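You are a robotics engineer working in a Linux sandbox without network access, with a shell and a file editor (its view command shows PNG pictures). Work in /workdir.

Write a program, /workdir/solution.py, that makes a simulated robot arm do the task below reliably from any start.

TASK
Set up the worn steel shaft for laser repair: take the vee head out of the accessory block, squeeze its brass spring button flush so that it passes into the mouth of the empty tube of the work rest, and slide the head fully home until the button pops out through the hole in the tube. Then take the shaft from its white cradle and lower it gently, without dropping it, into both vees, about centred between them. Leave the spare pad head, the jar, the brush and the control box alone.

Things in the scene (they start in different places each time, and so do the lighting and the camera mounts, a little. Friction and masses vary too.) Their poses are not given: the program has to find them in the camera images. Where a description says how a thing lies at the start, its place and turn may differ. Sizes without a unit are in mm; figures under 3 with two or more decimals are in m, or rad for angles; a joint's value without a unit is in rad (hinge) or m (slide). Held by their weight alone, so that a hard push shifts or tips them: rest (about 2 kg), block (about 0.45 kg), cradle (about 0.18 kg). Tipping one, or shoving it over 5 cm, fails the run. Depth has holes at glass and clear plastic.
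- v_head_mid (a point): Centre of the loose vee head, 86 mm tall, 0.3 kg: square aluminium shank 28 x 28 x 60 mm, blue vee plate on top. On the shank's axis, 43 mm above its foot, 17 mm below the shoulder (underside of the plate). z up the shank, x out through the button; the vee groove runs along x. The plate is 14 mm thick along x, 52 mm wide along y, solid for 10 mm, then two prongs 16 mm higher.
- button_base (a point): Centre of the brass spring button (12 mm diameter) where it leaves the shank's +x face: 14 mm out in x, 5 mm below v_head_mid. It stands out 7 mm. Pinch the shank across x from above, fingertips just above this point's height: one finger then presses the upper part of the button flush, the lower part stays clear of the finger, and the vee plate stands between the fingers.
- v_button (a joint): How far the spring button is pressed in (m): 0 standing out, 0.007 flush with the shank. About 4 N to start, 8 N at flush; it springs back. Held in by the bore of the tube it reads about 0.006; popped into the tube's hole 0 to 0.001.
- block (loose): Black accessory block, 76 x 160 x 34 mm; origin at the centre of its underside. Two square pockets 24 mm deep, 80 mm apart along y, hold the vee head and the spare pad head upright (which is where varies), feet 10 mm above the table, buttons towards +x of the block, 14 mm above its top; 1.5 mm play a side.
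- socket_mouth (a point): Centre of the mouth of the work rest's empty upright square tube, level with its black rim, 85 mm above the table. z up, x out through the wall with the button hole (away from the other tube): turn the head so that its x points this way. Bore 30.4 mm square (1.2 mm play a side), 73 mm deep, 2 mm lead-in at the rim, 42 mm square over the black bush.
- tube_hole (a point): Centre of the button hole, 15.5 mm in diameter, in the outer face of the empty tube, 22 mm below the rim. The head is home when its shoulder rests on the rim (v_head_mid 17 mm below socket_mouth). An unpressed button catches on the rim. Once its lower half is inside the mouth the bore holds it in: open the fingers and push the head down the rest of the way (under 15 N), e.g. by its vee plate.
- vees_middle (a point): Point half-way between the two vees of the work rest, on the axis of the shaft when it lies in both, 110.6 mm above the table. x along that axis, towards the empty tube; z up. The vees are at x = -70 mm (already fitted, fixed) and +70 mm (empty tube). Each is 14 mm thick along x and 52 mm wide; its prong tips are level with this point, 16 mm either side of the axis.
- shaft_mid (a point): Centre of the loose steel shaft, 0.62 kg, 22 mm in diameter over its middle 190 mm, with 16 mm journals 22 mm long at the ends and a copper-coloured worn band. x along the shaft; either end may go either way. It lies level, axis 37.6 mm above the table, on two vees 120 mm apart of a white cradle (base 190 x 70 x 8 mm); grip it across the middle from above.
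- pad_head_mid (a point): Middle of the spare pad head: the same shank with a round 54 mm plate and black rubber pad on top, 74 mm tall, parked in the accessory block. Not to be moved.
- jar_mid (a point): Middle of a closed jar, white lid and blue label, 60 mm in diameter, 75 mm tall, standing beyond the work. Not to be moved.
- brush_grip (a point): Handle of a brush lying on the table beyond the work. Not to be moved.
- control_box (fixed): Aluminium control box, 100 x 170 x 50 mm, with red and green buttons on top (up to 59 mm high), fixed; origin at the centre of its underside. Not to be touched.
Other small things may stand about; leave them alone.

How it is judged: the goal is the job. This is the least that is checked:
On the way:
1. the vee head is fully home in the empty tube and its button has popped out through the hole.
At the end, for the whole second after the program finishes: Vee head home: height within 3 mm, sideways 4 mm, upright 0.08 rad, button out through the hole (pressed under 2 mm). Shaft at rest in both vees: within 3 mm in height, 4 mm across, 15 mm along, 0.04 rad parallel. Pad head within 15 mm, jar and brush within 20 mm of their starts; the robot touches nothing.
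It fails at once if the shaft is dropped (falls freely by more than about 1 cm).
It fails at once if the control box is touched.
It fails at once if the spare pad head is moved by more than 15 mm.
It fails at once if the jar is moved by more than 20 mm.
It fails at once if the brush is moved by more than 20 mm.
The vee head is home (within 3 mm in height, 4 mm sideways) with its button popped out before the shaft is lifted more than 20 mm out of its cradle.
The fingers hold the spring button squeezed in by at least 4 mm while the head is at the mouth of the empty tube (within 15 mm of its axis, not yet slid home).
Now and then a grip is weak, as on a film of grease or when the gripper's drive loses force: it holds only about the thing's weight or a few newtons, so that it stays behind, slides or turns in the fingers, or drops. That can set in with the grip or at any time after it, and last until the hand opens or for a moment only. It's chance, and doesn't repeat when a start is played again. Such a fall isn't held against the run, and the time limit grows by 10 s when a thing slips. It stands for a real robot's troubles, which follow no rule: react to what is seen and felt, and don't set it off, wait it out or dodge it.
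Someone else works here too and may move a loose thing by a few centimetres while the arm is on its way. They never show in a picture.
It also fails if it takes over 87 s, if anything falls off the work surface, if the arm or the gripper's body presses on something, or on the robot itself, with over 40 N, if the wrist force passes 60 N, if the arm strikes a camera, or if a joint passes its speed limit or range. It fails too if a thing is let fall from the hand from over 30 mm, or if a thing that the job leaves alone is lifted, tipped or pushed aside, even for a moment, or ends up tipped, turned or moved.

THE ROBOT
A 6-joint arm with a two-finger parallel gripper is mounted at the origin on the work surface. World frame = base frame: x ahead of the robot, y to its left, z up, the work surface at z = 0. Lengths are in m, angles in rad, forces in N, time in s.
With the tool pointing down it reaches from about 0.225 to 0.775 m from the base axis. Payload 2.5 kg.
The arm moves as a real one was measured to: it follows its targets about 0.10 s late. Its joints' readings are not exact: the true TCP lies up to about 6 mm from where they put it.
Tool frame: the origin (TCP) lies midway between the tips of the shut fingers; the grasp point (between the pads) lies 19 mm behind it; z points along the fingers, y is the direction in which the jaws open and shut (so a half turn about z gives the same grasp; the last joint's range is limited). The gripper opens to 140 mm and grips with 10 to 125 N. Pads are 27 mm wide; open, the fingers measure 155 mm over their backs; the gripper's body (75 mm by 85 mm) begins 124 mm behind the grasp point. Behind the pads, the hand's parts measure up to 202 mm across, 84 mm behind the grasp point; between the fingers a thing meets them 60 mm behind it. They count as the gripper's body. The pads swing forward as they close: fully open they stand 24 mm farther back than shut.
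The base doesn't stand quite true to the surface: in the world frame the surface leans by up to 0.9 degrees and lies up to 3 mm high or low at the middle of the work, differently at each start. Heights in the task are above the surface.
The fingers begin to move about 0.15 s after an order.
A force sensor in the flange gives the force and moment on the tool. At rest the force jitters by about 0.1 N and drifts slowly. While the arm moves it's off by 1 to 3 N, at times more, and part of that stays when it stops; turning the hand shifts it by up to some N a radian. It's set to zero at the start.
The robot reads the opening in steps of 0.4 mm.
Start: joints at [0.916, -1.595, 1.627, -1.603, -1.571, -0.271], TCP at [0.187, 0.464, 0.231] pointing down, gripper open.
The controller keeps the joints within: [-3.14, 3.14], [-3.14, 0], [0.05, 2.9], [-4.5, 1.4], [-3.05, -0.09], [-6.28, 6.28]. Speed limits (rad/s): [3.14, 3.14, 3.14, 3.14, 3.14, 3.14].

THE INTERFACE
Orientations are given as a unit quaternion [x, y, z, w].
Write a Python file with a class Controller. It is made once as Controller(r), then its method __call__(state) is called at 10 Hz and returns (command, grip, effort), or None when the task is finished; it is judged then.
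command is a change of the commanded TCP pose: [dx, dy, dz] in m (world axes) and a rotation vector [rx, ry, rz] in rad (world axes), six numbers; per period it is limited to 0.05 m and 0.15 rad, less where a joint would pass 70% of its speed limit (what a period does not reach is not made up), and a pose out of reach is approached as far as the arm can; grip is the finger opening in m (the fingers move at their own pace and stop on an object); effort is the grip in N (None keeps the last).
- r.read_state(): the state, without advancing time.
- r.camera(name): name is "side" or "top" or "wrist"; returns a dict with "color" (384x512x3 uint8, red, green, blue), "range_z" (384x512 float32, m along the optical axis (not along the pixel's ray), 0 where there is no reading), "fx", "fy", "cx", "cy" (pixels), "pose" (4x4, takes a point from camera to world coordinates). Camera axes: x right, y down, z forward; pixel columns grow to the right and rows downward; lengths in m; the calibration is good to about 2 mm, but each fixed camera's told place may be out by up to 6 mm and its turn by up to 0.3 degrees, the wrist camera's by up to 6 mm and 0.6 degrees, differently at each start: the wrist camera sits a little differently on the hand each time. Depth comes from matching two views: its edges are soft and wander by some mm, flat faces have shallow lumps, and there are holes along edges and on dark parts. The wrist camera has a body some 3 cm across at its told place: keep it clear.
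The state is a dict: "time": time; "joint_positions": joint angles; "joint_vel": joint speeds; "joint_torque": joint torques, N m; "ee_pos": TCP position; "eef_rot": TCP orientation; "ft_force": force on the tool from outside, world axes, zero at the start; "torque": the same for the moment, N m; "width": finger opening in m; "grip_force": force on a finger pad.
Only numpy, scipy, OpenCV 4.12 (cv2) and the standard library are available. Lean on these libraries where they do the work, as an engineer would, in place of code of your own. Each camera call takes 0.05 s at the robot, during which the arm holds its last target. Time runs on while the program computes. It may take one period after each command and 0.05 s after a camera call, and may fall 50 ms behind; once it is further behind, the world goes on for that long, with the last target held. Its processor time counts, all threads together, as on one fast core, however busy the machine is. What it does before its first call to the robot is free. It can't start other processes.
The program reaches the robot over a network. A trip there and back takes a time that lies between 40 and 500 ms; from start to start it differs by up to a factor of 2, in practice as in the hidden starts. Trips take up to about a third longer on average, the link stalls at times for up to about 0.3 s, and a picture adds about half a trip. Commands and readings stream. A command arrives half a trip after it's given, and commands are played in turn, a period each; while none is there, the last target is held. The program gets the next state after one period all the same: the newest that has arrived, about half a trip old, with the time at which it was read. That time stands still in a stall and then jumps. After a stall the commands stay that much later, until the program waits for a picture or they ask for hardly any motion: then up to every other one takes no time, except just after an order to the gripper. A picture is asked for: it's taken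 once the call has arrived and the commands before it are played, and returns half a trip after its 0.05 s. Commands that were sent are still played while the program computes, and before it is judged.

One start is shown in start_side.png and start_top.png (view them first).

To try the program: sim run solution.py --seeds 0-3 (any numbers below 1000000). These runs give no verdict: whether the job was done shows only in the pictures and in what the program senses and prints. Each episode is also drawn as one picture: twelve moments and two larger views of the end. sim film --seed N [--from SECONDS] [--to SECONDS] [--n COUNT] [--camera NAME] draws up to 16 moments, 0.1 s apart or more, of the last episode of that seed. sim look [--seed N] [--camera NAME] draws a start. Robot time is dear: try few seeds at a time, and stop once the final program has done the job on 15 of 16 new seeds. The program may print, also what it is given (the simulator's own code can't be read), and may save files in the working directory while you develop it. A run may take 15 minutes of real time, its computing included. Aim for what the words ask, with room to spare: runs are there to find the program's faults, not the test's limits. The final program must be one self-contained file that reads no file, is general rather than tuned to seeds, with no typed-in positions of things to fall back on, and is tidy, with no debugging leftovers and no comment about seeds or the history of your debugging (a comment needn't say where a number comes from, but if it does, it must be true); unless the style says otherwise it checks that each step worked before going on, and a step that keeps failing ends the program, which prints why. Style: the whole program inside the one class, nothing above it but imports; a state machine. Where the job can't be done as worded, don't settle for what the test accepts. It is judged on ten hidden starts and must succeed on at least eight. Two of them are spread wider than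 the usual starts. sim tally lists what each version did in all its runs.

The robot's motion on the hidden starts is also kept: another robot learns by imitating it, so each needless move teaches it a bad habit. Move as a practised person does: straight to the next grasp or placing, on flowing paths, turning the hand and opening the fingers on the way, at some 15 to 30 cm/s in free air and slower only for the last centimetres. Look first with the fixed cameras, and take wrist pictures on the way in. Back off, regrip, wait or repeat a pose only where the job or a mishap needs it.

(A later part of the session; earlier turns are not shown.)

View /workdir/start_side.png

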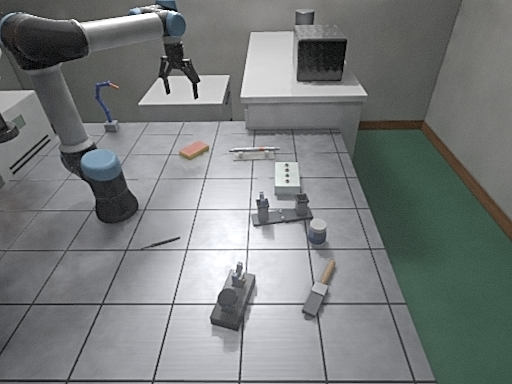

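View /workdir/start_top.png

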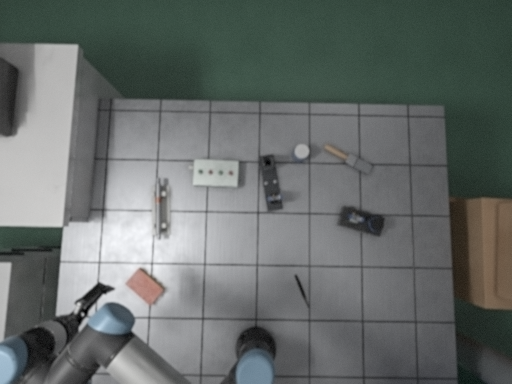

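```bash
cd /workdir; python3 - <<'E'
s=open('solution.py').read()
a=s.index('    # ------------------------------------------------------------------ states')
b=s.index('    # ------------------------------------------------------------------ motion')
states='''    # ------------------------------------------------------------ states: head

    def survey(self):
        """Calibrate the wrist camera and find the three work places from above."""
        self.calibrate(self.robot.camera("wrist"))
        view = self.look("top")
        self.table, self.scenery = view["table"], view["heights"]
        self.block, self.rest, self.cradle = (self.search(view, name) for name in ("block", "rest", "cradle"))
        if self.block is None or self.rest is None or self.cradle is None:
            yield np.zeros(6)
            return self.setback("the block, the rest or the shaft is not to be seen", "survey")
        self.head = self.block @ self.pose(z=self.HEAD_IN_BLOCK)
        self.shaft = self.cradle @ self.pose(z=self.SHAFT_IN_CRADLE)
        return "approach_head"

    def approach_head(self):
        """Come in above the block, and measure the head and the side its button is on."""
        self.opening = self.WIDE
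        yield from self.travel(self.hand_over(self.head @ self.pose(z=0.115, yaw=np.pi / 2)))
        view = self.look("wrist")
        block = self.locate(view, "block", self.block)
        if block is None:
            return self.setback("the block is not where it was", "relocate")
        moved, self.block = self.distance(block, self.block), block
        self.head = block @ self.pose(z=self.HEAD_IN_BLOCK)
        if moved > self.REAIM:
            return self.setback("the block has been moved", "approach_head")
        points = self.above(view["points"], block, 0.038)
        self.head = self.fit(points, self.head_shape, self.head, "xy")
        if self.support(points, self.head_shape, self.head) < self.SEEN:
            return self.setback("the head is not in its pocket", "find_head")
        self.head = self.face_button(view, self.fit_if_turned(points, self.head_shape, self.head, "xy", "w"))
        return "grasp_head"

    def grasp_head(self):
        """Pinch the shank with one fingertip over the upper part of the button."""
        self.opening = self.WIDE
        grasp = self.hand_over(self.head @ self.pose(x=0.001, z=self.PINCH, yaw=np.pi / 2))
        if not (yield from self.descend(grasp, 0.045)):
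            return self.setback("the fingers met something above the head", "find_head")
        if not (yield from self.close(self.SHANK_WIDTH, self.HEAD_EFFORT)):
            yield from self.release()
            return self.setback("the pinch on the shank is not right", "find_head")
        self.held = np.linalg.inv(grasp) @ self.head
        self.held[1, 3] = 0
        return "carry_head"

    def carry_head(self):
        hover = self.rest @ self.pose(z=self.RIM + 0.03) @ np.linalg.inv(self.held)
        width = self.now["width"]
        yield from self.travel(hover, height=0.135 + self.held[2, 3],
                               alarm=lambda: self.now["width"] < width - 0.004)
        return "aim_head"

    def aim_head(self):
        """Measure the head in the fingers and the tube below it in one picture."""
        yield from self.until(lambda: not 0.004 < self.now["width"] < 0.011, 0.3)
        if self.now["width"] < 0.011:
            return self.setback("the head has slipped out of the fingers", "find_head")
        view = self.look("wrist")
        self.grip = self.now["width"], self.now["grip_force"]
        if not self.measure_held_head(view):
            return self.setback("the head is not to be seen in the fingers", "find_head")
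        foot = np.linalg.inv(self.rest) @ self.target @ self.held
        if np.hypot(*foot[:2, 3]) > 0.03:
            return self.setback("the head has slid in the fingers", "carry_head")
        if foot[2, 3] > self.RIM:
            rest = self.locate(view, "rest", self.rest)
            if rest is None:
                return self.setback("the rest is not where it was", "relocate")
            moved, self.rest = self.distance(rest, self.rest), rest
            if moved > self.REAIM:
                return self.setback("the rest has been moved", "carry_head")
        return "insert_head"

    def insert_head(self):
        """Slide the shank in until the fingertips are just above the rim.

        If the button is no longer squeezed, go only as deep as it allows: the head
        then stands in the tube, where it can be pinched afresh.
        """
        tips = np.linalg.inv(self.held)
        squeezed = (abs(tips[2, 3] - self.PINCH) < 0.0022 and abs(tips[1, 3]) < 0.006
                    and tips[2, 2] < -np.cos(0.1) and self.firm(self.SHANK_WIDTH))
        if squeezed:
            depth = tips[2, 3] - 0.0012
        else:
            lowest_tip = tips[2, 3] - 0.0135 * abs(tips[2, 0])
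            depth = min(self.BUTTON_EDGE, lowest_tip) - 0.003
        mouth = self.rest @ self.pose(*self.PROBES[self.jams % len(self.PROBES)], self.RIM)
        height = (np.linalg.inv(mouth) @ self.target @ self.held)[2, 3]
        profile = ((0.012, 0.15), (0.001, 0.06), (-0.004, 0.012), (0.004 - depth, 0.04), (-depth, 0.015))
        legs = [(mouth @ self.pose(z=z) @ tips, speed) for z, speed in profile if z < height - 0.0005]
        if legs and not (yield from self.move(legs, turn=(0, 1), limit=12, alarm=self.grip_changed)):
            height = (np.linalg.inv(mouth) @ self.tool() @ self.held)[2, 3]
            if self.grip_changed() and not self.blocked:
                return self.setback("the grip on the head has changed", "aim_head")
            if height > -0.02:
                self.jams += 1
                yield from self.move([(self.pose(z=0.025 - height) @ self.target, 0.1)])
                return self.setback("the head catches at the mouth of the tube", "aim_head")
        yield from self.release(0.04)
        return "check_head"

    def check_head(self):
        """See how deep the head sits in the tube, and what it needs next."""
        yield from ()
        view = self.look("wrist")
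        depth = self.depth_in_tube(view)
        if depth is None:
            return self.setback("the head is not in the tube", "find_head")
        if depth > self.SHOULDER - 0.001:
            return "approach_shaft"
        if depth > self.BUTTON_EDGE + 0.0035:
            return "push_head"
        return self.setback("the button has caught on the rim", "regrip_head")

    def regrip_head(self):
        """Pinch the button of a head that stands in the tube."""
        self.opening = 0.05
        grasp = self.hand_over(self.head @ self.pose(z=self.PINCH, yaw=np.pi / 2))
        if not (yield from self.move([(grasp, 0.06)], limit=12)):
            return self.setback("the fingers met something at the tube", "find_head")
        if not (yield from self.close(self.SHANK_WIDTH, self.HEAD_EFFORT)):
            yield from self.release(0.05)
            return self.setback("the pinch on the shank is not right", "check_head")
        self.held = np.linalg.inv(grasp) @ self.head
        self.grip = self.now["width"], self.now["grip_force"]
        return "insert_head"

    def push_head(self):
        """Press the head home, with the fingertips on its shoulder either side of the plate."""
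        shoulder = self.hand_over(self.head @ self.pose(z=self.SHOULDER + 0.003, yaw=np.pi / 2))
        home = self.hand_over(self.rest @ self.pose(z=self.RIM + 0.0015, yaw=np.pi / 2))
        yield from self.move([(shoulder, 0.12)])
        self.opening = 0.019
        yield from self.until(lambda: self.now["width"] < 0.036)
        base = self.force()
        if (yield from self.move([(home, 0.03)], limit=22)):
            yield from self.creep(0.0035, base, 10)
        self.opening = 0.04
        yield self.step_to(self.pose(z=0.002) @ self.target)
        yield from self.until(lambda: self.now["width"] > 0.032)
        return "check_head"

    # ----------------------------------------------------------- states: shaft

    def approach_shaft(self):
        """Come in above the shaft and measure it."""
        self.head_home = True
        self.opening = 0.05
        yield from self.travel(self.hand_over(self.level(self.shaft) @ self.pose(z=0.05)), height=0.15)
        view = self.look("wrist")
        guesses = [self.shaft @ self.pose(y=y) for y in np.arange(-0.015, 0.016, 0.005)]
        if self.distance(self.shaft, self.cradle) < 0.08:
            cradle = self.locate(view, "cradle", self.cradle)
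            if cradle is not None:
                self.cradle = cradle
                guesses.append(cradle @ self.pose(z=self.SHAFT_IN_CRADLE))
        shaft = self.measure_shaft(view["points"], guesses)
        if shaft is None:
            return self.setback("the shaft is not where it was", "find_shaft")
        moved, self.shaft = self.distance(shaft, self.shaft), shaft
        if moved > 2 * self.REAIM:
            return self.setback("the shaft has been moved", "approach_shaft")
        self.obstacles = self.obstacle_map(view, self.shaft_shape, shaft)
        return "grasp_shaft"

    def grasp_shaft(self):
        """Grip the shaft as near its middle as there is room for the fingers."""
        depth = min(self.SHAFT_DEPTH, self.height(self.shaft) - 0.003)
        options = [(self.hand_over(self.shaft @ self.pose(x=x, z=-deep)), opening)
                   for deep in (depth, 0.004) for opening in (0.05, 0.032) for x in (0, 0.015, -0.015, 0.03, -0.03)]
        grasp, opening = next((option for option in options if self.clear(*option)), (None, None))
        if grasp is None:
            return self.setback("there is no room for the fingers beside the shaft", "find_shaft")
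        self.opening = opening
        if not (yield from self.descend(grasp, 0.03)):
            return self.setback("the fingers met something above the shaft", "approach_shaft")
        if not (yield from self.close(self.SHAFT_WIDTH, self.SHAFT_EFFORT)):
            yield from self.release(opening)
            return self.setback("the grip on the shaft is not right", "approach_shaft")
        self.held = np.linalg.inv(grasp) @ self.shaft
        return "carry_shaft"

    def carry_shaft(self):
        """Bring the shaft above the vees, then measure both in one picture."""
        def lost():
            return self.now["width"] < 0.011

        yield from self.travel(self.pose(z=0.028) @ self.hand_at_vees(), height=0.135, alarm=lost)
        if lost():
            return self.setback("the shaft has slipped out of the fingers", "find_shaft")
        view = self.look("wrist")
        guesses = [view["tool"] @ self.held @ self.pose(z=z, pitch=pitch)
                   for z in np.arange(-0.02, 0.005, 0.004) for pitch in np.arange(-0.6, 0.61, 0.05)]
        shaft = self.best(view["held"], self.shaft_shape, guesses)[0]
        self.held = np.linalg.inv(view["tool"]) @ self.fit(view["held"], self.shaft_shape, shaft, "zp")
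        rest = self.locate(view, "rest", self.rest)
        if rest is None:
            return self.setback("the rest is not where it was", "relocate")
        moved, self.rest = self.distance(rest, self.rest), rest
        if moved > self.REAIM:
            return self.setback("the rest has been moved", "carry_shaft")
        return "lay_shaft"

    def lay_shaft(self):
        """Lower the shaft until the vees take its weight, and only then let go."""
        seat, base = self.hand_at_vees(), self.force()
        legs = [(self.pose(z=0.016) @ seat, 0.1), (self.pose(z=0.007) @ seat, 0.06), (self.pose(z=0.001) @ seat, 0.02)]
        if (yield from self.move(legs, turn=(0, 1), limit=8)):
            yield from self.creep(0.005, base, 3.5)
        gap = (np.linalg.inv(seat) @ self.tool())[2, 3]
        if self.now["width"] > 0.011 and not (self.blocked and abs(gap) < 0.005):
            return self.setback("the shaft does not meet the vees where it should", "carry_shaft")
        yield from self.release(0.05)
        return "check_shaft"

    def check_shaft(self):
        """Lift the hand clear and see that the shaft lies in both vees."""
        yield from self.move([(self.pose(z=0.055) @ self.target, 0.2)])
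        view = self.look("wrist")
        seat = self.rest @ self.pose(x=-0.07, z=self.SHAFT_IN_VEES)
        shaft = self.measure_shaft(view["points"], [seat @ self.pose(x=x) for x in np.arange(-0.04, 0.041, 0.01)])
        if shaft is None:
            return self.setback("the shaft is not in the vees", "find_shaft")
        error = np.linalg.inv(seat) @ shaft
        if (abs(error[:3, 3]) < (0.01, 0.004, 0.0025)).all() and abs(error[0, 0]) > np.cos(0.035):
            return "done"
        self.shaft = shaft
        return self.setback("the shaft does not lie true in the vees", "approach_shaft")

    # --------------------------------------------------------- states: mishaps

    def relocate(self):
        """Rise for a wider view and find the block and the rest again."""
        yield from self.rise()
        self.refresh(self.look("wrist"), reach=0.2)
        if self.opening > 0:
            return "approach_head"
        return "carry_shaft" if self.head_home else "carry_head"

    def find_head(self):
        """Look for the head in the tube, in its pocket, and wherever something new lies."""
        yield from self.release()
        yield from self.rise(0.14)
        view = self.look("wrist")
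        self.refresh(view)
        if self.distance(self.target, self.rest) < 0.2 and self.depth_in_tube(view) is not None:
            return "return_to_tube"
        pocket = self.block @ self.pose(z=self.HEAD_IN_BLOCK)
        points = self.above(view["points"], self.block, 0.038)
        if self.support(points, self.head_shape, self.fit(points, self.head_shape, pocket, "xy")) > self.SEEN:
            self.head = pocket
            return "approach_head"
        yield from self.rise()
        for camera in ("wrist", "top", "side"):
            for stray in self.strays(self.look(camera)):
                place = np.median(stray, axis=0)
                if np.ptp(stray[:, :2], axis=0).max() < 0.13 and not self.ruled_out(place):
                    self.head = self.pose(*place)
                    return "inspect_head"
        return self.setback("the head is nowhere to be seen", "find_head")

    def return_to_tube(self):
        yield from self.travel(self.hand_over(self.head @ self.pose(z=0.1, yaw=np.pi / 2)))
        yield from self.move([(self.hand_over(self.head @ self.pose(z=0.07, yaw=np.pi / 2)), 0.1)], limit=12)
        return "check_head"

    def inspect_head(self):
        """Measure a fallen head from close by, however it lies."""
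        place = self.head[:3, 3]
        self.opening = 0.11
        over = self.level(self.target @ self.pose(roll=np.pi))
        over[:3, 3] = place[0], place[1], 0.135
        yield from self.travel(self.hand_over(over))
        view = self.look("wrist")
        strays = [s for s in self.strays(view) if np.linalg.norm(np.median(s, axis=0) - place) < 0.06]
        head = self.measure_fallen_head(view, np.vstack(strays)) if strays else None
        if head is None:
            self.false_leads.append(place)
            return self.setback("what lies here is not the head", "find_head")
        self.obstacles = self.obstacle_map(view, self.head_shape, head)
        if head[2, 2] < np.cos(0.4):
            self.head = head
            return "stand_head"
        self.head = self.face_button(view, head)
        return "grasp_head"

    def stand_head(self):
        """Pick up a lying head with the hand aslant, and stand it on a free spot."""
        choice = self.slanted_grasp()
        if choice is None:
            return self.setback("the fallen head can't be reached", "failed")
        grasp, spot = choice
        self.opening = 0.05
        yield from self.travel(grasp @ self.pose(z=-0.08))
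        if not (yield from self.descend(grasp, 0.04)):
            return self.setback("the fingers met something beside the head", "find_head")
        if not (yield from self.close(self.SHANK_WIDTH, self.SHAFT_EFFORT)):
            return self.setback("the grip on the fallen head is not right", "find_head")
        self.held = np.linalg.inv(grasp) @ self.head
        yield from self.travel(self.pose(z=0.025) @ spot @ np.linalg.inv(self.held), height=0.18,
                               alarm=lambda: self.now["width"] < 0.011)
        if self.now["width"] < 0.011:
            return self.setback("the head has slipped out of the fingers", "find_head")
        view, base = self.look("wrist"), self.force()
        head = self.fit(view["held"], self.head_shape, view["tool"] @ self.held, "xyzrpw")
        floor = view["table"] @ np.linalg.inv(self.table) @ spot
        down = floor @ np.linalg.inv(head) @ view["tool"]
        if (yield from self.move([(self.pose(z=0.01) @ down, 0.08), (self.pose(z=0.002) @ down, 0.02)],
                                 turn=(0, 1), limit=8)):
            yield from self.creep(0.008, base, 3)
        yield from self.release(0.08)
        self.head = floor @ self.pose(z=0.045)
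        return "inspect_head"

    def find_shaft(self):
        """Look for the shaft in its cradle, and wherever something new and long lies."""
        yield from self.release()
        yield from self.rise(0.14)
        cradled = self.cradle @ self.pose(z=self.SHAFT_IN_CRADLE)
        shaft = self.measure_shaft(self.look("wrist")["points"], [cradled])
        if shaft is not None:
            self.shaft = shaft
            return "approach_shaft"
        yield from self.rise()
        for camera in ("wrist", "top", "side"):
            view = self.look(camera)
            if camera == "wrist":
                self.refresh(view)
            for stray in self.strays(view):
                line = cv2.fitLine(stray.astype(np.float32), cv2.DIST_L1, 0, 0.001, 0.01).ravel().astype(float)
                ends = np.percentile((stray - line[3:]) @ line[:3], (1, 99))
                place = line[3:] + line[:3] * ends.mean() - (0, 0, 0.008)
                if 0.1 < np.ptp(ends) < 0.28 and not self.ruled_out(place):
                    guess = (self.pose(*place, yaw=np.arctan2(line[1], line[0]))
                             @ self.pose(pitch=-np.arcsin(line[2])))
                    guesses = [guess @ self.pose(x=x) for x in np.arange(-0.06, 0.061, 0.01)]
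                    shaft = self.measure_shaft(view["points"], guesses)
                    if shaft is not None:
                        self.shaft = shaft
                        return "approach_shaft"
        return self.setback("the shaft is nowhere to be seen", "find_shaft")

'''
s=s[:a]+states+s[b:]

def sub(start,end,new):
    global s
    a=s.index(start);b=s.index(end,a);s=s[:a]+new+s[b:]

sub('    def hand_over(','    def step_to(','''    def hand_over(self, frame):
        """Tool pose pointing down the frame's z, with its x along the frame's either way."""
        return min((frame @ np.diag([side, -side, -1, 1]) for side in (1, -1)), key=self.turn_cost)

    def turn_cost(self, pose):
        """The turn to a tool pose, counted more where it winds up the last joint."""
        turn = Rotation.from_matrix(pose[:3, :3] @ self.target[:3, :3].T).as_rotvec()
        joints = self.now["joint_positions"]
        swing = np.arctan2(pose[1, 3], pose[0, 3]) - np.arctan2(self.target[1, 3], self.target[0, 3])
        return np.linalg.norm(turn) + 3 * max(0, abs(joints[5] + swing - turn[2]) - 3.3)

    def hand_at_vees(self):
        """Tool pose that puts the held shaft in the vees."""
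        seats = (self.rest @ self.pose(x=-0.07, z=self.SHAFT_IN_VEES, yaw=yaw) for yaw in (0, np.pi))
        return min((seat @ np.linalg.inv(self.held) for seat in seats), key=self.turn_cost)

''')
sub('    def settle(','    def plan(','')
sub('    def move(','    # -------------------------------------------------------------- perception','''    def move(self, legs, turn=(0, -1), limit=np.inf, alarm=lambda: False):
        """Follow the legs. Stop and return False on the alarm, or if pushed up by more than limit."""
        base, self.blocked = self.force(), False
        for pose in self.plan(legs, turn):
            if self.force()[2] - base[2] > limit:
                self.blocked = True
                yield from self.give_way()
                return False
            if alarm():
                return False
            yield self.step_to(pose)
        return True

    def give_way(self):
        """Take the target back to where the hand met resistance."""
        yield self.step_to(self.pose(z=0.001) @ self.tool())
        yield np.zeros(6)

    def travel(self, goal, height=TRAVEL_HEIGHT, alarm=lambda: False):
        """Rise clear of things, cross at a safe height and come down on the goal."""
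        across = np.linalg.norm((goal - self.target)[:2, 3])
        if across < 0.06 and self.turn_cost(goal) < 0.7:
            height = self.height(goal)
        climb, legs = height - self.height(self.target), []
        if climb > 0.04:
            legs.append((self.pose(z=0.028) @ self.target, 0.1))
        first = len(legs)
        if climb > 0.004:
            legs.append((self.pose(z=climb) @ self.target, self.CRUISE))
        legs.append((self.pose(z=max(height - self.height(goal), 0)) @ goal, self.CRUISE))
        last = len(legs)
        if height > self.height(goal) + 0.001:
            legs.append((goal, self.CRUISE))
        else:
            legs[-1] = goal, self.CRUISE
        return (yield from self.move(legs, turn=(first, last), alarm=alarm))

    def rise(self, height=0.26):
        """Go straight up to a height, and point the hand down."""
        climb = height - self.height(self.target)
        upright = self.level(self.target @ self.pose(roll=np.pi)) @ self.pose(roll=np.pi)
        if climb > 0.005:
            half, top = self.pose(z=climb / 2) @ self.target, self.pose(z=climb) @ upright
            yield from self.move([(half, 0.2), (top, self.CRUISE)], turn=(1, 2))

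    def descend(self, grasp, straight):
        """Line up, then come down the last stretch along the fingers."""
        legs = [(grasp @ self.pose(z=-straight - 0.01), 0.15), (grasp @ self.pose(z=-straight), 0.15),
                (grasp @ self.pose(z=-0.01), 0.12), (grasp, 0.05)]
        return (yield from self.move(legs, turn=(0, 2), limit=12))

    def creep(self, reach, base, touch):
        """Feel downward, never far ahead of the hand, until the force exceeds base by touch."""
        end = self.target[2, 3] - reach
        for _ in range(40):
            self.blocked = self.force()[2] - base[2] > touch
            lead, left = self.now["ee_pos"][2] - self.target[2, 3], self.target[2, 3] - end
            if self.blocked or (left < 1e-5 and lead < 1e-4):
                break
            yield self.step_to(self.pose(z=-np.clip(min(0.0013 - lead, left), 0, 0.0005)) @ self.target)

    # ----------------------------------------------------------------- gripper

    def firm(self, width):
        """Whether the fingers squeeze something of this width; the pads give a little."""
        squeeze = self.now["grip_force"]
        return squeeze > 0.7 * self.effort and abs(self.now["width"] + squeeze * self.PAD_GIVE - width) < 0.002

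    def grip_changed(self):
        width, squeeze = self.grip
        return abs(self.now["width"] - width) > 0.0003 or abs(self.now["grip_force"] - squeeze) > 1.5

    def close(self, width, effort):
        self.opening, self.effort = 0.0, effort
        return (yield from self.until(lambda: self.firm(width), 1.2))

    def release(self, opening=WIDE):
        self.opening = opening
        yield from self.until(lambda: self.now["width"] > opening - 0.008)

    def clear(self, pose, opening):
        """Whether the hand, at this pose and opening, stays above the obstacle map."""
        fingers = np.mgrid[-0.012:0.013:0.008, 0.002:0.007:0.004, -0.06:0.001:0.01].reshape(3, -1).T
        fingers = fingers + (0, opening / 2, 0)
        points = self.apply(np.linalg.inv(self.table) @ pose, np.vstack([fingers, fingers * (1, -1, 1), self.hand]))
        cells = np.clip(self.cells(points), 0, np.subtract(self.MAP_SIZE, 1))
        return (points[:, 2] > self.obstacles[tuple(cells.T)]).all()

    def reachable(self, pose):
        flange = (pose @ self.pose(z=-0.25))[:2, 3]
        return 0.28 < np.linalg.norm(flange) < 0.72 and 0.25 < np.linalg.norm(pose[:2, 3]) < 0.75

    def slanted_grasp(self):
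        """A grasp on the lying head's shank, and the pose to set the head down in, or None.

        The hand leans one way to grasp and the other way to stand the head up. Where
        it has no room to lean, the head is first laid down somewhere that has.
        """
        grasps = []
        for slant, quarter, side in product(np.radians(np.arange(40, 111, 5)), range(4), (1, -1)):
            grasp = (self.head @ self.pose(z=0.024, yaw=quarter * np.pi / 2) @ self.pose(pitch=slant)
                     @ np.diag([side, -side, -1, 1]))
            lean = np.arccos(-grasp[2, 2])
            if lean < 1.0 and abs(grasp[2, 1]) < 0.45:
                room = self.height(grasp) - 0.003 - abs(grasp[2, :2]) @ (0.0135, 0.032)
                grasp = grasp @ self.pose(z=min(room / np.cos(lean), 0.012))
                if self.reachable(grasp) and self.clear(grasp, 0.05):
                    grasps.append((max(slant, lean) + 0.05 * self.turn_cost(grasp), slant, grasp))
        if not grasps:
            return None
        _, slant, grasp = min(grasps, key=lambda entry: entry[0])
        held = np.linalg.inv(grasp) @ self.head
        attitude = np.eye(4)
        if slant > 1.06:
            attitude[:3, :3], attitude[2, 3] = self.head[:3, :3], 0.016
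        room = cv2.distanceTransform((self.obstacles <= 0).astype(np.uint8), cv2.DIST_L2, 5) * self.CELL
        places = np.argwhere(room[::5, ::5] > 0.1) * 5 * self.CELL + self.MAP_CORNER
        places = places[(abs(np.hypot(*places.T) - 0.48) < 0.12) & (places[:, 0] > 0.25) & (abs(places[:, 1]) < 0.45)]
        for place in places[np.argsort(np.linalg.norm(places - self.head[:2, 3], axis=1))][:60]:
            spots = [self.table @ self.pose(*place, yaw=yaw) @ attitude for yaw in np.arange(12) * np.pi / 6]
            for spot in sorted(spots, key=lambda spot: np.trace(grasp @ held @ spot.T), reverse=True)[:7]:
                hand = spot @ np.linalg.inv(held)
                if self.reachable(hand) and self.clear(hand, 0.08):
                    return grasp, spot
        return None

'''.replace("np.trace(grasp @ held @ spot.T)","np.trace(self.head[:3, :3].T @ spot[:3, :3])"))
sub('        view["table"] = self.pose(z=plane','    def template(','''        view["table"] = self.pose(z=plane[2], roll=plane[1], pitch=-plane[0])
        level = self.apply(np.linalg.inv(view["table"]), points)
        scene = (level[:, 2] > -0.02) & (level[:, 2] < 0.15)
        if camera == "wrist":
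            hand = (local[:, 2] < 0.002) & (abs(local[:, 0]) < 0.03) & (abs(local[:, 1]) < 0.11)
            between = ((abs(local[:, 1]) < self.now["width"] / 2 - 0.001) & (local[:, 2] > -0.065)
                       & (local[:, 2] < 0.055) & (abs(local[:, 0]) < 0.13))
            view["held"] = points[between & (level[:, 2] > 0.003)]
            if self.opening == 0:
                scene &= ~hand & ~(between & (level[:, 2] > self.SHAFT_IN_VEES + 0.003))
            else:
                scene &= ~hand | between
        raised = scene & (level[:, 2] > 0.003)
        view["points"], view["colours"] = points[raised], view["colours"][raised]
        view["heights"] = self.height_map(level[scene])
        return view

    def cells(self, points):
        return np.rint((points[:, :2] - self.MAP_CORNER) / self.CELL).astype(int)

    def height_map(self, points):
        """The highest point in each cell, -1 where there is none."""
        cells, heights = self.cells(points), np.full(self.MAP_SIZE, -1, np.float32)
        inside = ((cells > 0) & (cells < np.subtract(self.MAP_SIZE, 1))).all(axis=1)
        np.maximum.at(heights, tuple(cells[inside].T), points[inside, 2].astype(np.float32))
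        return heights

    def obstacle_map(self, view, shape, pose):
        """Heights the hand must stay above: all that stands about but the thing to be grasped."""
        def others(points):
            return shape(self.apply(np.linalg.inv(pose), points) * 1000) > 6

        live = self.height_map(self.apply(np.linalg.inv(view["table"]), view["points"][others(view["points"])]))
        unseen = cv2.dilate(view["heights"], np.ones((3, 3))) < -0.5
        away = np.linalg.norm(np.indices(self.MAP_SIZE).T - self.cells(pose[None, :2, 3]), axis=2).T > 15
        heights = cv2.medianBlur(np.where(unseen & away, self.scenery, live), 3)
        self.table = view["table"]
        return np.where(heights > 0.009, heights + 0.003, 0)

    def strays(self, view):
        """Clusters of points that were not there at the start, nearest the hand first."""
        before = self.scenery.copy()
        if self.head_home:
            cells = np.indices(self.MAP_SIZE).reshape(2, -1).T * self.CELL + self.MAP_CORNER
            local = (cells - self.cradle[:2, 3]) @ self.cradle[:2, :2]
            before[(abs(local) < (0.14, 0.045)).all(axis=1).reshape(self.MAP_SIZE)] = 0.008
        points = self.unexplained(view["points"])
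        level = self.apply(np.linalg.inv(view["table"]), points)
        cells = np.clip(self.cells(level), 0, np.subtract(self.MAP_SIZE, 1))
        new = level[:, 2] > np.maximum(cv2.dilate(before, np.ones((5, 5)))[tuple(cells.T)], 0.004) + 0.007
        new &= (abs(np.hypot(*level[:, :2].T) - 0.5) < 0.3) & (level[:, 0] > 0.05)
        mask = cv2.morphologyEx((self.height_map(level[new]) > 0).astype(np.uint8), cv2.MORPH_CLOSE, np.ones((3, 3)))
        count, labels, stats, _ = cv2.connectedComponentsWithStats(cv2.morphologyEx(mask, cv2.MORPH_OPEN, np.ones((3, 3))))
        clusters = [points[new & (labels[tuple(cells.T)] == i)]
                    for i in range(1, count) if stats[i, cv2.CC_STAT_AREA] > 35]
        return sorted(clusters, key=lambda c: np.linalg.norm(c.mean(axis=0)[:2] - self.target[:2, 3]))

    def unexplained(self, points):
        """The points that belong neither to the rest nor to the block with its pad head."""
        for shape, pose in ((self.rest_shape, self.rest), (self.bare_block_shape, self.block)):
            points = points[shape(self.apply(np.linalg.inv(pose), points) * 1000) > 4]
        return points

    def ruled_out(self, place):
        return any(np.linalg.norm(place - lead) < 0.025 for lead in self.false_leads)

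''')
s=s.replace('def search(self, view, name, near=None):','def search(self, view, name, near=None, reach=0.08):').replace('near[:2, 3], axis=1) < 0.08','near[:2, 3], axis=1) < reach').replace('view["heights"].astype(np.float32)','view["heights"]')
sub('    def locate(','    def face_button(','''    def fit_if_turned(self, points, shape, pose, shifts, turns):
        """Fit the turns as well as the shifts, but believe only a clear turn."""
        turned = self.fit(points, shape, pose, shifts + turns)
        angle = Rotation.from_matrix(pose[:3, :3].T @ turned[:3, :3]).magnitude()
        return turned if angle > 0.05 else self.fit(points, shape, pose, shifts)

    def best(self, points, shape, guesses):
        """The guessed poses, those that explain most points first."""
        guesses = np.array(guesses)
        points = points[np.linalg.norm(points - guesses[:, :3, 3].mean(axis=0), axis=1) < 0.16]
        points = points[::len(points) // 400 + 1]
        local = (points - guesses[:, None, :3, 3]) @ guesses[:, :3, :3] * 1000
        misses = shape(local.reshape(-1, 3)).reshape(len(guesses), -1)
        return guesses[np.argsort(-np.exp(-(misses / 2.5) ** 2).sum(axis=1))]

    def support(self, points, shape, pose):
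        """How much of the shape's surface the points lie on, in 3 mm patches."""
        local = self.apply(np.linalg.inv(pose), points) * 1000
        return len(np.unique(local[abs(shape(local)) < 1.5] // 3, axis=0))

    def above(self, points, frame, height):
        """The points near a frame's z axis and higher than this in it."""
        local = self.apply(np.linalg.inv(frame), points)
        return points[(local[:, 2] > height) & (np.hypot(local[:, 0], local[:, 1]) < 0.04)]

    def locate(self, view, name, near, reach=0.08):
        pose = self.search(view, name, near, reach)
        return None if pose is None else self.fit(view["points"], self.templates[name]["shape"], pose, "xyw")

    def refresh(self, view, reach=0.08):
        """Update the block and the rest where they are in view."""
        block, rest = self.locate(view, "block", self.block, reach), self.locate(view, "rest", self.rest, reach)
        if block is not None:
            self.block, self.head = block, block @ self.pose(z=self.HEAD_IN_BLOCK)
        if rest is not None:
            self.rest = rest

    def measure_held_head(self, view):
        """Update where the head sits in the fingers; it can slide and swivel between the pads."""
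        points, expected = view["held"], view["tool"] @ self.held
        points = points[self.rest_shape(self.apply(np.linalg.inv(self.rest), points) * 1000) > 3]
        pivot = self.pose(z=self.held[2, 3] + 0.01)
        guesses = [expected @ pivot @ self.pose(roll=roll) @ np.linalg.inv(pivot) @ self.pose(z=z)
                   for roll in np.arange(-0.9, 0.91, 0.15) for z in np.arange(-0.044, 0.01, 0.004)]
        head = self.fit(points, self.head_shape, self.best(points, self.head_shape, guesses)[0], "yzr")
        if head[:3, 2] @ expected[:3, 2] > np.cos(0.05):
            head[:3, :3] = expected[:3, :3]
            head = self.fit(points, self.head_shape, head, "yz")
        if self.support(points, self.head_shape, head) < self.SEEN:
            return False
        self.held = np.linalg.inv(view["tool"]) @ head
        return True

    def depth_in_tube(self, view):
        """How far the head's foot is below the rim, or None if the head isn't in the tube."""
        mouth = self.rest @ self.pose(z=self.RIM)
        points = self.above(view["points"], mouth, 0.003)
        guesses = [mouth @ self.pose(z=-depth) for depth in np.arange(0.024, 0.062, 0.003)]
        head = self.fit(points, self.head_shape, self.best(points, self.head_shape, guesses)[0], "xyz")
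        if self.support(points, self.head_shape, head) < self.SEEN:
            return None
        depth = -(np.linalg.inv(mouth) @ head)[2, 3]
        self.head = mouth @ self.pose(z=-depth)
        return depth

    def measure_fallen_head(self, view, stray):
        """The head's pose from a cluster of points on it, or None if they aren't the head."""
        centre = np.median(stray, axis=0)
        points = self.unexplained(view["points"][np.linalg.norm(view["points"] - centre, axis=1) < 0.08])
        top = np.percentile(stray[:, 2], 95)
        fits = []
        for tilt, spin, drop in self.RESTING:
            guesses = [self.pose(*centre[:2], top - drop, yaw=yaw) @ self.pose(pitch=tilt) @ self.pose(z=-z, yaw=spin)
                       for yaw in np.arange(24) * np.pi / 12 for z in (0.04, 0.05, 0.06)]
            fits.append(self.fit(points, self.head_shape, self.best(points, self.head_shape, guesses)[0], "xyzrpw"))
        head = max(fits, key=lambda pose: self.support(points, self.head_shape, pose))
        on_it = abs(self.head_shape(self.apply(np.linalg.inv(head), stray) * 1000)) < 2.5
        if on_it.mean() < 0.5 or self.support(points, self.head_shape, head) < self.SEEN:
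            return None
        if head[2, 2] > np.cos(0.06):
            head[:3, :3] = self.level(head)[:3, :3]
            head = self.fit(points, self.head_shape, head, "xyzw")
            if abs(self.height(head)) < 0.003:
                head = self.pose(z=-(np.linalg.inv(view["table"]) @ head)[2, 3]) @ head
        return head

    def measure_shaft(self, points, guesses):
        """The shaft's pose, starting from the best of the guesses, or None if it isn't there."""
        shaft = self.best(points, self.shaft_shape, guesses)[0]
        shaft = self.fit(points, self.shaft_shape, shaft, "xyzpw")
        local = self.apply(np.linalg.inv(shaft), points) * 1000
        crest = (abs(self.shaft_shape(local)) < 2.5) & (local[:, 2] > 4)
        beside = (abs(local[:, 0]) < 110) & (abs(abs(local[:, 1]) - 19) < 4) & (abs(local[:, 2] - 11) < 4)
        length = len(np.unique(local[crest, 0] // 10))
        return shaft if length >= 14 and beside.sum() < 0.25 * crest.sum() else None

''')
s=s.replace('''    @staticmethod
    def box(''','''    def height(self, pose):
        return (np.linalg.inv(self.table) @ pose)[2, 3]

    def level(self, pose):
        """The pose with its z made the table's, keeping its heading."""
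        level = self.table @ self.pose(yaw=np.arctan2(pose[1, 0], pose[0, 0]))
        level[:3, 3] = pose[:3, 3]
        return level

    @staticmethod
    def box(''')
sub('    def block_shape(','    def tube_shape(','''    def bare_block_shape(self, p):
        """Block and pad head; origin on the table under the vee head's pocket, y towards the pad."""
        pad = np.maximum(np.hypot(p[:, 0], p[:, 1] - 80) - 26, abs(p[:, 2] - 77) - 7)
        return np.minimum.reduce([self.box(p, (0, 40, 17), (76, 160, 34)), self.box(p, (0, 80, 40), (28, 28, 60)), pad])

    def block_shape(self, p):
        return np.minimum(self.bare_block_shape(p), self.head_shape(p - (0, 0, 10)))

''')
sub('    def fitted_rest_shape(','    def shaft_shape(','')
s=s.replace('(0, 0, 13), (14, 52, 26)','(0, 0, 12.8), (14, 52, 25.6)').replace('cradled_shaft_shape','cradle_shape').replace('"shaft": self.template','"cradle": self.template').replace('return {"yaws": yaws,','return {"shape": shape, "yaws": yaws,')
s=s.replace('import cv2\n','from itertools import product\n\nimport cv2\n')
s=s.replace('''    SHAFT_DEPTH = 0.019''','''    BUTTON_EDGE = 0.032
    SHAFT_DEPTH = 0.019''').replace('''    HEAD_EFFORT = 30.0
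    SHAFT_EFFORT = 70.0
''','''    WIDE = 0.06             # finger opening that clears the head
    HEAD_EFFORT = 20.0
    SHAFT_EFFORT = 60.0
    PAD_GIVE = 5e-5         # m of opening per N of grip

    REAIM = 0.025           # a thing farther than this from where it was is looked at again
    SEEN = 100              # surface patches that show the head to be there
    PROBES = ((0, 0), (0.0015, 0.0015), (-0.0015, -0.0015), (0.0015, -0.0015), (-0.0015, 0.0015))

    # Ways the head can rest: tilt of its shank from upright, spin about the shank,
    # and how far its middle then is below its top.
    RESTING = ((0, 0, 0.035), (1.57, 0, 0.014), (1.36, 0, 0.016), (1.88, 0, 0.022), (1.38, 1.57, 0.03))
''').replace('MAX_VISITS = 5','MAX_VISITS = 8')
s=s.replace('''        self.now = None
''','''        self.hand = np.vstack([np.mgrid[tuple(slice(a, b + 1, 10) for a, b in zip(*part))].reshape(3, -1).T
                               for part in self.HAND_PARTS]) / 1000
        self.now = None
''').replace('''        self.visits = {}
''','''        self.blocked = False    # whether the last move ended against something
        self.head_home = False
        self.jams = 0
        self.false_leads = []
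        self.visits = {}
''').replace('''    CELL = 0.004 ''','''    # Boxes around the knuckles, the body, the camera and the wrist, in the tool frame (mm).
    HAND_PARTS = (((-20, -70, -140), (20, 70, -80)), ((-45, -50, -240), (45, 50, -140)),
                  ((55, -10, -255), (115, 50, -195)), ((-70, -70, -340), (70, 70, -260)))

    CELL = 0.004 ''')
open('solution.py','w').write(s)
s=open('devtail.py').read()
s=s.replace("def search(s,v,n,near=None):\n        p=super().search(v,n,near)","def support(s,*a):\n        o=super().support(*a);print('    support',o);return o\n    def depth_in_tube(s,v):\n        o=super().depth_in_tube(v);print('    depth',o);return o\n    def measure_held_head(s,v):\n        o=super().measure_held_head(v);t=np.linalg.inv(s.held);print('    tips',t[:3,3]*1e3,np.degrees(np.arcsin(t[2,0])).round(1));return o\n    def search(s,v,n,near=None,*a):\n        p=super().search(v,n,near,*a)")
s=s.replace("print('    creep',o,","print('    creep',s.blocked,")
open('devtail.py','w').write(s)
E
sed -i 's/gf %.0f/gf %.1f/' lg.py; sh go.sh 0-3
```

```text
seed 0: ran (46.16 s, 0.16 s of it while the program computed)
  peaks (forces smoothed over 0.04 s; joint_speed as a share of its limit): {'wrist_N': 13.94, 'joint_speed': 0.4}
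  printed:
    d/r17299360.pk
    0.0 -> approach_head w 139.9 gf 0
        search block 0.94 [ 3.2 -2.4 -1.7]
        fit block_shape xyw [-2.2 -0.2  0. ] [ 0.  -0.   1.8] 
        fit head_shape xy [ 0.4 -0.1  0. ] [-0.  0. -0.] 
        support 340
        fit head_shape xyw [-0. -0.  0.] [-0.   0.  -0.8] 
        fit head_shape xy [0. 0. 0.] [-0.  0. -0.] 
        button [np.int64(0), np.int64(318)] 42
    3.6 -> grasp_head w 60.1 gf 0
    5.3 -> carry_head w 26.8 gf 23
    5.8 -> aim_head w 13.2 gf 14
        fit head_shape yzr [ 0.  -0.2  0.1] [0.3 0.  0. ] 
        fit head_shape yz [ 0.  -0.5  0. ] [0. 0. 0.] 
        support 132
        tips [ 0.   0.6 76.9] -0.0
    5.8 s: the head has slid in the fingers
    5.8 -> carry_head w 13.2 gf 14
    6.0 -> aim_head w 0.0 gf 0
    6.0 s: the head has slipped out of the fingers
    6.0 -> find_head w 0.0 gf 0
        search block 0.94 [-0.4 -2.8  0. ]
        fit block_shape xyw [-0.8  2.5 -0. ] [-0.  -0.   1.4] 
        search rest 0.94 [-6.9 16.5 -0.6]
        fit rest_shape xyw [-1.1 -1.  -0. ] [ 0.   0.  -0.6] 
        fit head_shape xy [-0.3 -0.   0. ] [ 0.  0. -0.] 
        support 314
    7.0 -> approach_head w 60.1 gf 0
        search block 0.94 [ 0.7 -2.6  0.1]
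        fit block_shape xyw [-1.2  2.7 -0. ] [ 0. -0.  1.] 
        fit head_shape xy [0.2 0.1 0. ] [-0. -0.  0.] 
        support 327
        fit head_shape xyw [-0. -0. -0.] [-0.   0.  -1.5] 
        fit head_shape xy [-0.  0.  0.] [-0. -0.  0.] 
        button [np.int64(0), np.int64(300)] 41
    7.6 -> grasp_head w 60.1 gf 0
    9.1 -> carry_head w 26.8 gf 23
    9.6 -> aim_head w 13.2 gf 12
        fit head_shape yzr [-0.   0.3  0.4] [ 0.3 -0.   0. ] 
        fit head_shape yz [-0.  -0.5  0. ] [0. 0. 0.] 
        support 135
        tips [ 0.   0.2 76.5] 0.0
    9.6 s: the head has slid in the fingers
    9.6 -> carry_head w 13.2 gf 12
    9.8 -> aim_head w 0.0 gf 0
    9.8 s: the head has slipped out of the fingers
    9.8 -> find_head w 0.0 gf 0
        search block 0.95 [ 1.2 -2.8 -0.1]
        fit block_shape xyw [-1.9  2.6  0. ] [0.  0.  0.7] 
        search rest 0.94 [ 1.1  1.1 -0. ]
        fit rest_shape xyw [-1.1 -1.1  0. ] [ 0.  -0.  -0.6] 
        fit head_shape xy [-0.6  0.   0. ] [ 0. -0.  0.] 
        support 327
    10.8 -> approach_head w 60.1 gf 0
        search block 0.94 [-1.2  0.   0.1]
        fit block_shape xyw [ 1.3  0.2 -0. ] [ 0.  -0.   0.5] 
        fit head_shape xy [-0.9 -0.1  0. ] [ 0. -0.  0.] 
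        support 329
        fit head_shape xyw [ 0.2 -0.   0. ] [-0.   0.  -1.6] 
        fit head_shape xy [-0.  0.  0.] [ 0. -0.  0.] 
        button [np.int64(0), np.int64(278)] 41
    11.4 -> grasp_head w 60.1 gf 0
    12.9 -> carry_head w 26.8 gf 23
    14.6 -> aim_head w 26.8 gf 23
        fit head_shape yzr [ 0.   0.1 -0.6] [ 0. -0.  0.] 
        fit head_shape yz [ 0. -0.  0.] [-0. -0.  0.] 
        support 376
        tips [ 0.  -0.  41.6] 0.0
        search rest 0.9 [ 0.6 -2.9 -1.2]
        fit rest_shape xyw [ 0.6 -0.8  0. ] [ 0.  -0.  -0.5] 
    14.6 -> insert_head w 26.8 gf 23
    16.8 -> check_head w 36.7 gf 0
        fit head_shape xyz [-2.3  0.1 -1. ] [ 0. -0. -0.] 
        support 338
        depth 0.0429922516750122
    16.8 -> push_head w 36.7 gf 0
        creep True tip over rest floor [ 0.2 -0.1 84.1]
    19.8 -> check_head w 40.1 gf 0
        fit head_shape xyz [-1.7  0.  -0.2] [ 0. -0. -0.] 
        support 212
        depth 0.06015561615533305
    19.8 -> approach_shaft w 40.1 gf 0
        search cradle 0.91 [ 0.   0.  -2.6]
        fit cradle_shape xyw [1.  2.8 0. ] [ 0.  -0.  -0.6] 
        fit shaft_shape xyzpw [ 7.4 -0.1 -0.6] [-0.   0.   0.1] 
    22.9 -> grasp_shaft w 49.9 gf 0
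    24.7 -> carry_shaft w 18.9 gf 60
        fit shaft_shape zp [ 0.  -0.  -0.2] [ 0.  -0.1 -0. ] 
        search rest 0.61 None
    26.9 s: the rest is not where it was
    26.9 -> relocate w 18.9 gf 59
        search block 0.58 None
        search rest 0.57 None
    28.3 -> carry_shaft w 18.9 gf 59
        fit shaft_shape zp [ 0. -0. -0.] [-0.  0.  0.] 
        search rest 0.59 None
    29.6 s: the rest is not where it was
    29.6 -> relocate w 18.9 gf 59
        search block 0.57 None
        search rest 0.59 None
    30.8 -> carry_shaft w 18.9 gf 59
        fit shaft_shape zp [-0.   0.   0.1] [ 0. -0.  0.] 
        search rest 0.61 None
    31.8 s: the rest is not where it was
    31.8 -> relocate w 18.9 gf 59
        search block 0.57 None
        search rest 0.56 None
    33.2 -> carry_shaft w 18.9 gf 59
        fit shaft_shape zp [ 0.  -0.  -0.1] [0. 0. 0.] 
        search rest 0.59 None
    34.4 s: the rest is not where it was
    34.4 -> relocate w 18.9 gf 59
        search block 0.59 None
        search rest 0.58 None
    35.7 -> carry_shaft w 18.9 gf 59
        fit shaft_shape zp [-0.  0. -0.] [-0. -0.  0.] 
        search rest 0.6 None
    36.7 s: the rest is not where it was
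    36.7 -> relocate w 18.9 gf 59
        search block 0.58 None
        search rest 0.59 None
    37.9 -> carry_shaft w 18.9 gf 59
        fit shaft_shape zp [0. 0. 0.] [ 0. -0.  0.] 
        search rest 0.6 None
    39.0 s: the rest is not where it was
    39.0 -> relocate w 18.9 gf 59
        search block 0.59 None
        search rest 0.59 None
    40.2 -> carry_shaft w 18.9 gf 59
        fit shaft_shape zp [-0.  0. -0.] [-0. -0. -0.] 
        search rest 0.58 None
    41.2 s: the rest is not where it was
    41.2 -> relocate w 18.9 gf 59
        search block 0.58 None
        search rest 0.59 None
    42.4 -> carry_shaft w 18.9 gf 59
        fit shaft_shape zp [-0.  0.  0.] [0. 0. 0.] 
        search rest 0.6 None
    43.4 s: the rest is not where it was
    43.4 -> relocate w 18.9 gf 59
        search block 0.57 None
        search rest 0.6 None
    44.6 -> carry_shaft w 18.9 gf 59
    Giving up: the rest is not where it was.
seed 1: ran (25.03 s, 0.16 s of it while the program computed)
  peaks (forces smoothed over 0.04 s; joint_speed as a share of its limit): {'wrist_N': 16.69, 'joint_speed': 0.35}
  printed:
    d/r17299360.pk
    0.0 -> approach_head w 139.9 gf 0
        search block 0.95 [ 1.7 -8.8 -4.4]
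        fit block_shape xyw [-2.  -1.4  0. ] [-0.  -0.  -0.2] 
        fit head_shape xy [-0.1  0.1 -0. ] [-0. -0. -0.] 
        support 326
        fit head_shape xyw [-0.1  0.  -0. ] [-0.  -0.  -2.6] 
        fit head_shape xy [0. 0. 0.] [-0. -0. -0.] 
        button [np.int64(232), np.int64(0)] 16
    4.4 -> grasp_head w 60.1 gf 0
    6.1 -> carry_head w 26.8 gf 22
    9.3 -> aim_head w 26.8 gf 22
        fit head_shape yzr [ 0.   0.5 -0.2] [ 0.1 -0.   0. ] 
        fit head_shape yz [ 0.  -0.1  0. ] [ 0. -0.  0.] 
        support 347
        tips [ 0.  -0.5 41.2] -0.0
        search rest 0.88 [ -2.6 -14.3  -7.1]
        fit rest_shape xyw [-1.8  1.6  0. ] [-0.  -0.   0.8] 
    9.3 -> insert_head w 26.8 gf 22
    11.9 -> check_head w 39.7 gf 0
        fit head_shape xyz [-1.7  1.   0.7] [-0. -0. -0.] 
        support 349
        depth 0.04129370473518921
    11.9 -> push_head w 39.7 gf 0
        creep True tip over rest floor [ 0.1 -0.1 84.6]
    15.1 -> check_head w 39.7 gf 0
        fit head_shape xyz [-0.5  0.4  0.3] [-0. -0. -0.] 
        support 227
        depth 0.05971167229134252
    15.1 -> approach_shaft w 39.7 gf 0
        search cradle 0.95 [-2.1  5.3 -7.8]
        fit cradle_shape xyw [ 3.2  0.7 -0. ] [-0. -0.  2.] 
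        fit shaft_shape xyzpw [ 2.6 -0.2 -0.5] [-0.   0.   0.1] 
    17.4 -> grasp_shaft w 49.9 gf 0
    19.1 -> carry_shaft w 18.9 gf 60
        fit shaft_shape zp [ 0. -0. -0.] [-0.   0.1 -0. ] 
        search rest 0.62 [-1.1  1.2  0.2]
        fit rest_shape xyw [2.4 1.9 0. ] [-0.   0.   0.8] 
    20.7 -> lay_shaft w 18.9 gf 59
        creep True tip over rest floor [-70.2   0.2  91.2]
    22.8 -> check_shaft w 49.9 gf 0
        fit shaft_shape xyzpw [ 0.6  0.6 -0.5] [-0.   0.  -0.1] 
    23.4 -> done w 49.9 gf 0
    Done: the head is home and the shaft lies in both vees.
seed 2: ran (35.0 s, 0.12 s of it while the program computed)
  peaks (forces smoothed over 0.04 s; joint_speed as a share of its limit): {'wrist_N': 9.58, 'joint_speed': 0.32}; upsets: ['rest was moved 19 mm at 5.1 s']
  printed:
    d/r17299360.pk
    0.0 -> approach_head w 139.9 gf 0
        search block 0.94 [ 9.5 -6.2 -7. ]
        fit block_shape xyw [-2.7 -0.9  0. ] [-0.  -0.  -1.5] 
        fit head_shape xy [ 0.3 -0.3  0. ] [-0. -0.  0.] 
        support 333
        fit head_shape xyw [-0.   0.1  0. ] [-0.  -0.   1.4] 
        fit head_shape xy [0. 0. 0.] [-0. -0.  0.] 
        button [np.int64(0), np.int64(250)] -14
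    4.0 -> grasp_head w 60.1 gf 0
    6.0 -> carry_head w 26.8 gf 23
    6.5 -> aim_head w 19.3 gf 0
        fit head_shape yzr [ 0.  -0.5  6.1] [-1.1  0.  -0. ] 
        support 122
        tips [ 0.  -3.  27.3] -16.1
    6.5 s: the head has slid in the fingers
    6.5 -> carry_head w 19.3 gf 0
    7.0 -> aim_head w 0.0 gf 0
    7.0 s: the head has slipped out of the fingers
    7.0 -> find_head w 0.0 gf 0
        search block 0.94 [-1.2  0.1 -0.1]
        fit block_shape xyw [ 0.7 -0.1 -0. ] [-0.  -0.   2.5] 
        search rest 0.87 [ 3.  -4.8 -6.2]
        fit rest_shape xyw [ 0.3 -3.   0. ] [-0.   0.  -1.5] 
        fit head_shape xy [-0.4 -0.1 -0. ] [-0. -0. -0.] 
        support 283
    7.9 -> approach_head w 60.1 gf 0
        search block 0.92 [3.2 1.1 0.2]
        fit block_shape xyw [-3. -1.  0.] [ 0.  -0.   2.8] 
        fit head_shape xy [-0.4 -0.2  0. ] [-0.  0.  0.] 
        support 334
        fit head_shape xyw [ 0. -0.  0.] [-0.  -0.   0.2] 
        fit head_shape xy [ 0. -0.  0.] [-0.  0.  0.] 
        button [np.int64(0), np.int64(263)] -13
    8.5 -> grasp_head w 60.1 gf 0
    10.3 -> carry_head w 26.8 gf 23
    10.9 -> aim_head w 13.2 gf 11
        fit head_shape yzr [0.  0.4 6.2] [-0.2 -0.   0. ] 
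        support 89
        tips [-0.  0. 41.] -0.0
    10.9 s: the head is not to be seen in the fingers
    10.9 -> find_head w 13.2 gf 11
        search block 0.94 [-0.8 -0.  -0.2]
        fit block_shape xyw [-0.3 -0.2  0. ] [-0.  -0.   2.2] 
        search rest 0.85 [-1.1 -1.   0. ]
        fit rest_shape xyw [0.8 1.1 0. ] [ 0.  -0.   2.4] 
        fit head_shape xy [-0.4 -0.   0. ] [-0. -0. -0.] 
        support 321
    12.1 -> approach_head w 60.1 gf 0
        search block 0.93 [ 1.2 -3.7  0.2]
        fit block_shape xyw [-1.8  3.8 -0. ] [0.  0.  2.4] 
        fit head_shape xy [-0.   0.1  0. ] [0. 0. 0.] 
        support 326
        fit head_shape xyw [0. 0. 0.] [0.  0.  0.2] 
        fit head_shape xy [0. 0. 0.] [0. 0. 0.] 
        button [np.int64(0), np.int64(257)] -14
    12.8 -> grasp_head w 60.1 gf 0
    14.4 -> carry_head w 26.8 gf 23
    16.2 -> aim_head w 26.8 gf 22
        fit head_shape yzr [-0.  -0.5  0.3] [0. 0. 0.] 
        fit head_shape yz [ 0. -0.  0.] [-0.  0.  0.] 
        support 348
        tips [ 0.   0.5 40.7] 0.0
        search rest 0.88 [ 3.1 -1.8 -1.6]
        fit rest_shape xyw [-0.7 -0.7  0. ] [-0.  -0.  -0.5] 
    16.2 -> insert_head w 26.8 gf 22
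    18.8 -> check_head w 40.1 gf 0
        fit head_shape xyz [-1.  -0.5  0.7] [ 0. -0.  0.] 
        support 240
        depth 0.05928080700494834
    18.8 -> approach_shaft w 40.1 gf 0
        search cradle 0.95 [ 8.1  9.8 -6.7]
        fit cradle_shape xyw [-0.5 -0.9 -0. ] [ 0.  -0.   1.9] 
        fit shaft_shape xyzpw [-1.1 -0.  -0.3] [-0.   0.1 -0. ] 
    21.7 -> grasp_shaft w 49.9 gf 0
    23.4 -> carry_shaft w 18.9 gf 60
        fit shaft_shape zp [-0.   0.   0.3] [ 0. -0. -0.] 
        search rest 0.61 None
    25.7 s: the rest is not where it was
    25.7 -> relocate w 18.9 gf 59
        search block 0.66 [ 2.3 78.7  0.1]
        fit block_shape xyw [-3.2 -4.  -0. ] [-0.  0. -8.] 
        search rest 0.64 [-1.7  9.3 -1. ]
        fit rest_shape xyw [ 1.8 -9.4 -0. ] [-0.  -0.  -0.9] 
    27.0 -> carry_shaft w 18.9 gf 59
        fit shaft_shape zp [-0.  0.  0.] [ 0.   0.1 -0. ] 
        search rest 0.61 None
    28.3 s: the rest is not where it was
    28.3 -> relocate w 18.9 gf 59
        search block 0.68 [-1.3  3.5 -0. ]
        fit block_shape xyw [ 0.6 -3.4  0. ] [-0.  -0.  -2.2] 
        search rest 0.62 [ 2.   8.6 -0. ]
        fit rest_shape xyw [-1.6 -8.6  0. ] [ 0.  -0.  -1.3] 
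    29.6 -> carry_shaft w 18.9 gf 59
        fit shaft_shape zp [-0. -0. -0.] [-0. -0.  0.] 
        search rest 0.64 [-1.6 -7.1  0.6]
        fit rest_shape xyw [ 0.8  5.7 -0. ] [-0.   0.   2.3] 
    30.6 -> lay_shaft w 18.9 gf 59
        creep True tip over rest floor [-70.2   0.3  92. ]
    32.8 -> check_shaft w 49.9 gf 0
        fit shaft_shape xyzpw [-0.3  0.4 -0.2] [ 0.  -0.   0.4] 
    33.3 -> done w 49.9 gf 0
    Done: the head is home and the shaft lies in both vees.
seed 3: ran (24.7 s, 0.16 s of it while the program computed)
  peaks (forces smoothed over 0.04 s; joint_speed as a share of its limit): {'wrist_N': 13.01, 'joint_speed': 0.29}; upsets: ['rest was moved 25 mm at 2.6 s']
  printed:
    d/r17299362.pk
    0.0 -> approach_head w 139.9 gf 0
        search block 0.96 [ -4.7   7.7 -13.2]
        fit block_shape xyw [ 0.2 -0.9  0. ] [-0.   0.   1.4] 
        fit head_shape xy [-0.3  0.3 -0. ] [-0.  0. -0.] 
        support 323
        fit head_shape xyw [ 0.1  0.1 -0. ] [-0.   0.  -3.7] 
        button [np.int64(274), np.int64(0)] -6
    4.0 -> grasp_head w 60.1 gf 0
    5.8 -> carry_head w 27.6 gf 21
    8.2 -> aim_head w 27.6 gf 20
        fit head_shape yzr [ 0.  -0.8 -0. ] [-0.2  0.   0. ] 
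        fit head_shape yz [-0.   0.2 -0. ] [0. 0. 0.] 
        support 335
        tips [ 0.   0.6 41. ] -0.0
        search rest 0.9 [ -4.6  34.1 -11.7]
        fit rest_shape xyw [ 2.2 -0.2  0. ] [-0.   0.   2.1] 
    8.2 s: the rest has been moved
    8.2 -> carry_head w 27.6 gf 20
    9.0 -> aim_head w 27.6 gf 20
        fit head_shape yzr [-0.  -0.1  0. ] [-0.2 -0.   0. ] 
        fit head_shape yz [0.  0.2 0. ] [ 0. -0.  0.] 
        support 336
        tips [ 0.   0.5 41. ] -0.0
        search rest 0.89 [ 1.3 -1.7 -0.3]
        fit rest_shape xyw [-1.2  1.7  0. ] [0.  0.  2.3] 
    9.0 -> insert_head w 27.6 gf 20
    11.4 -> check_head w 40.1 gf 0
        fit head_shape xyz [-1.   0.6 -0.9] [-0. -0. -0.] 
        support 323
        depth 0.04885323400321053
    11.4 -> push_head w 40.1 gf 0
        creep True tip over rest floor [ 0.3 -0.1 85.3]
    14.2 -> check_head w 39.7 gf 0
        fit head_shape xyz [-0.2  0.5  0.5] [-0. -0. -0.] 
        support 199
        depth 0.05951021742476738
    14.2 -> approach_shaft w 39.7 gf 0
        search cradle 0.89 [ -4.1   8.  -11.2]
        fit cradle_shape xyw [-3.5 -1.   0. ] [ 0.  -0.  -0.8] 
        fit shaft_shape xyzpw [ 8.1 -0.  -0.4] [-0.  -0.   0.1] 
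    16.8 -> grasp_shaft w 49.9 gf 0
    18.6 -> carry_shaft w 18.9 gf 60
        fit shaft_shape zp [0.  0.  0.1] [ 0. -0.  0.] 
        search rest 0.64 [-2.3  0.3 -0.2]
        fit rest_shape xyw [ 3. -0.  0.] [-0.   0.   1.9] 
    20.6 -> lay_shaft w 18.9 gf 59
        creep True tip over rest floor [-70.2   0.2  91.2]
    22.5 -> check_shaft w 47.6 gf 0
        fit shaft_shape xyzpw [-0.3  0.5 -0.5] [-0.   0.   0.2] 
    23.1 -> done w 49.9 gf 0
    Done: the head is home and the shaft lies in both vees.
seed 0 drawn, picture: /workdir/pics/film_15_0.png
seed 1 drawn, picture: /workdir/pics/film_15_1.png
seed 2 drawn, picture: /workdir/pics/film_15_2.png
seed 3 drawn, picture: /workdir/pics/film_15_3.png
4 run
```

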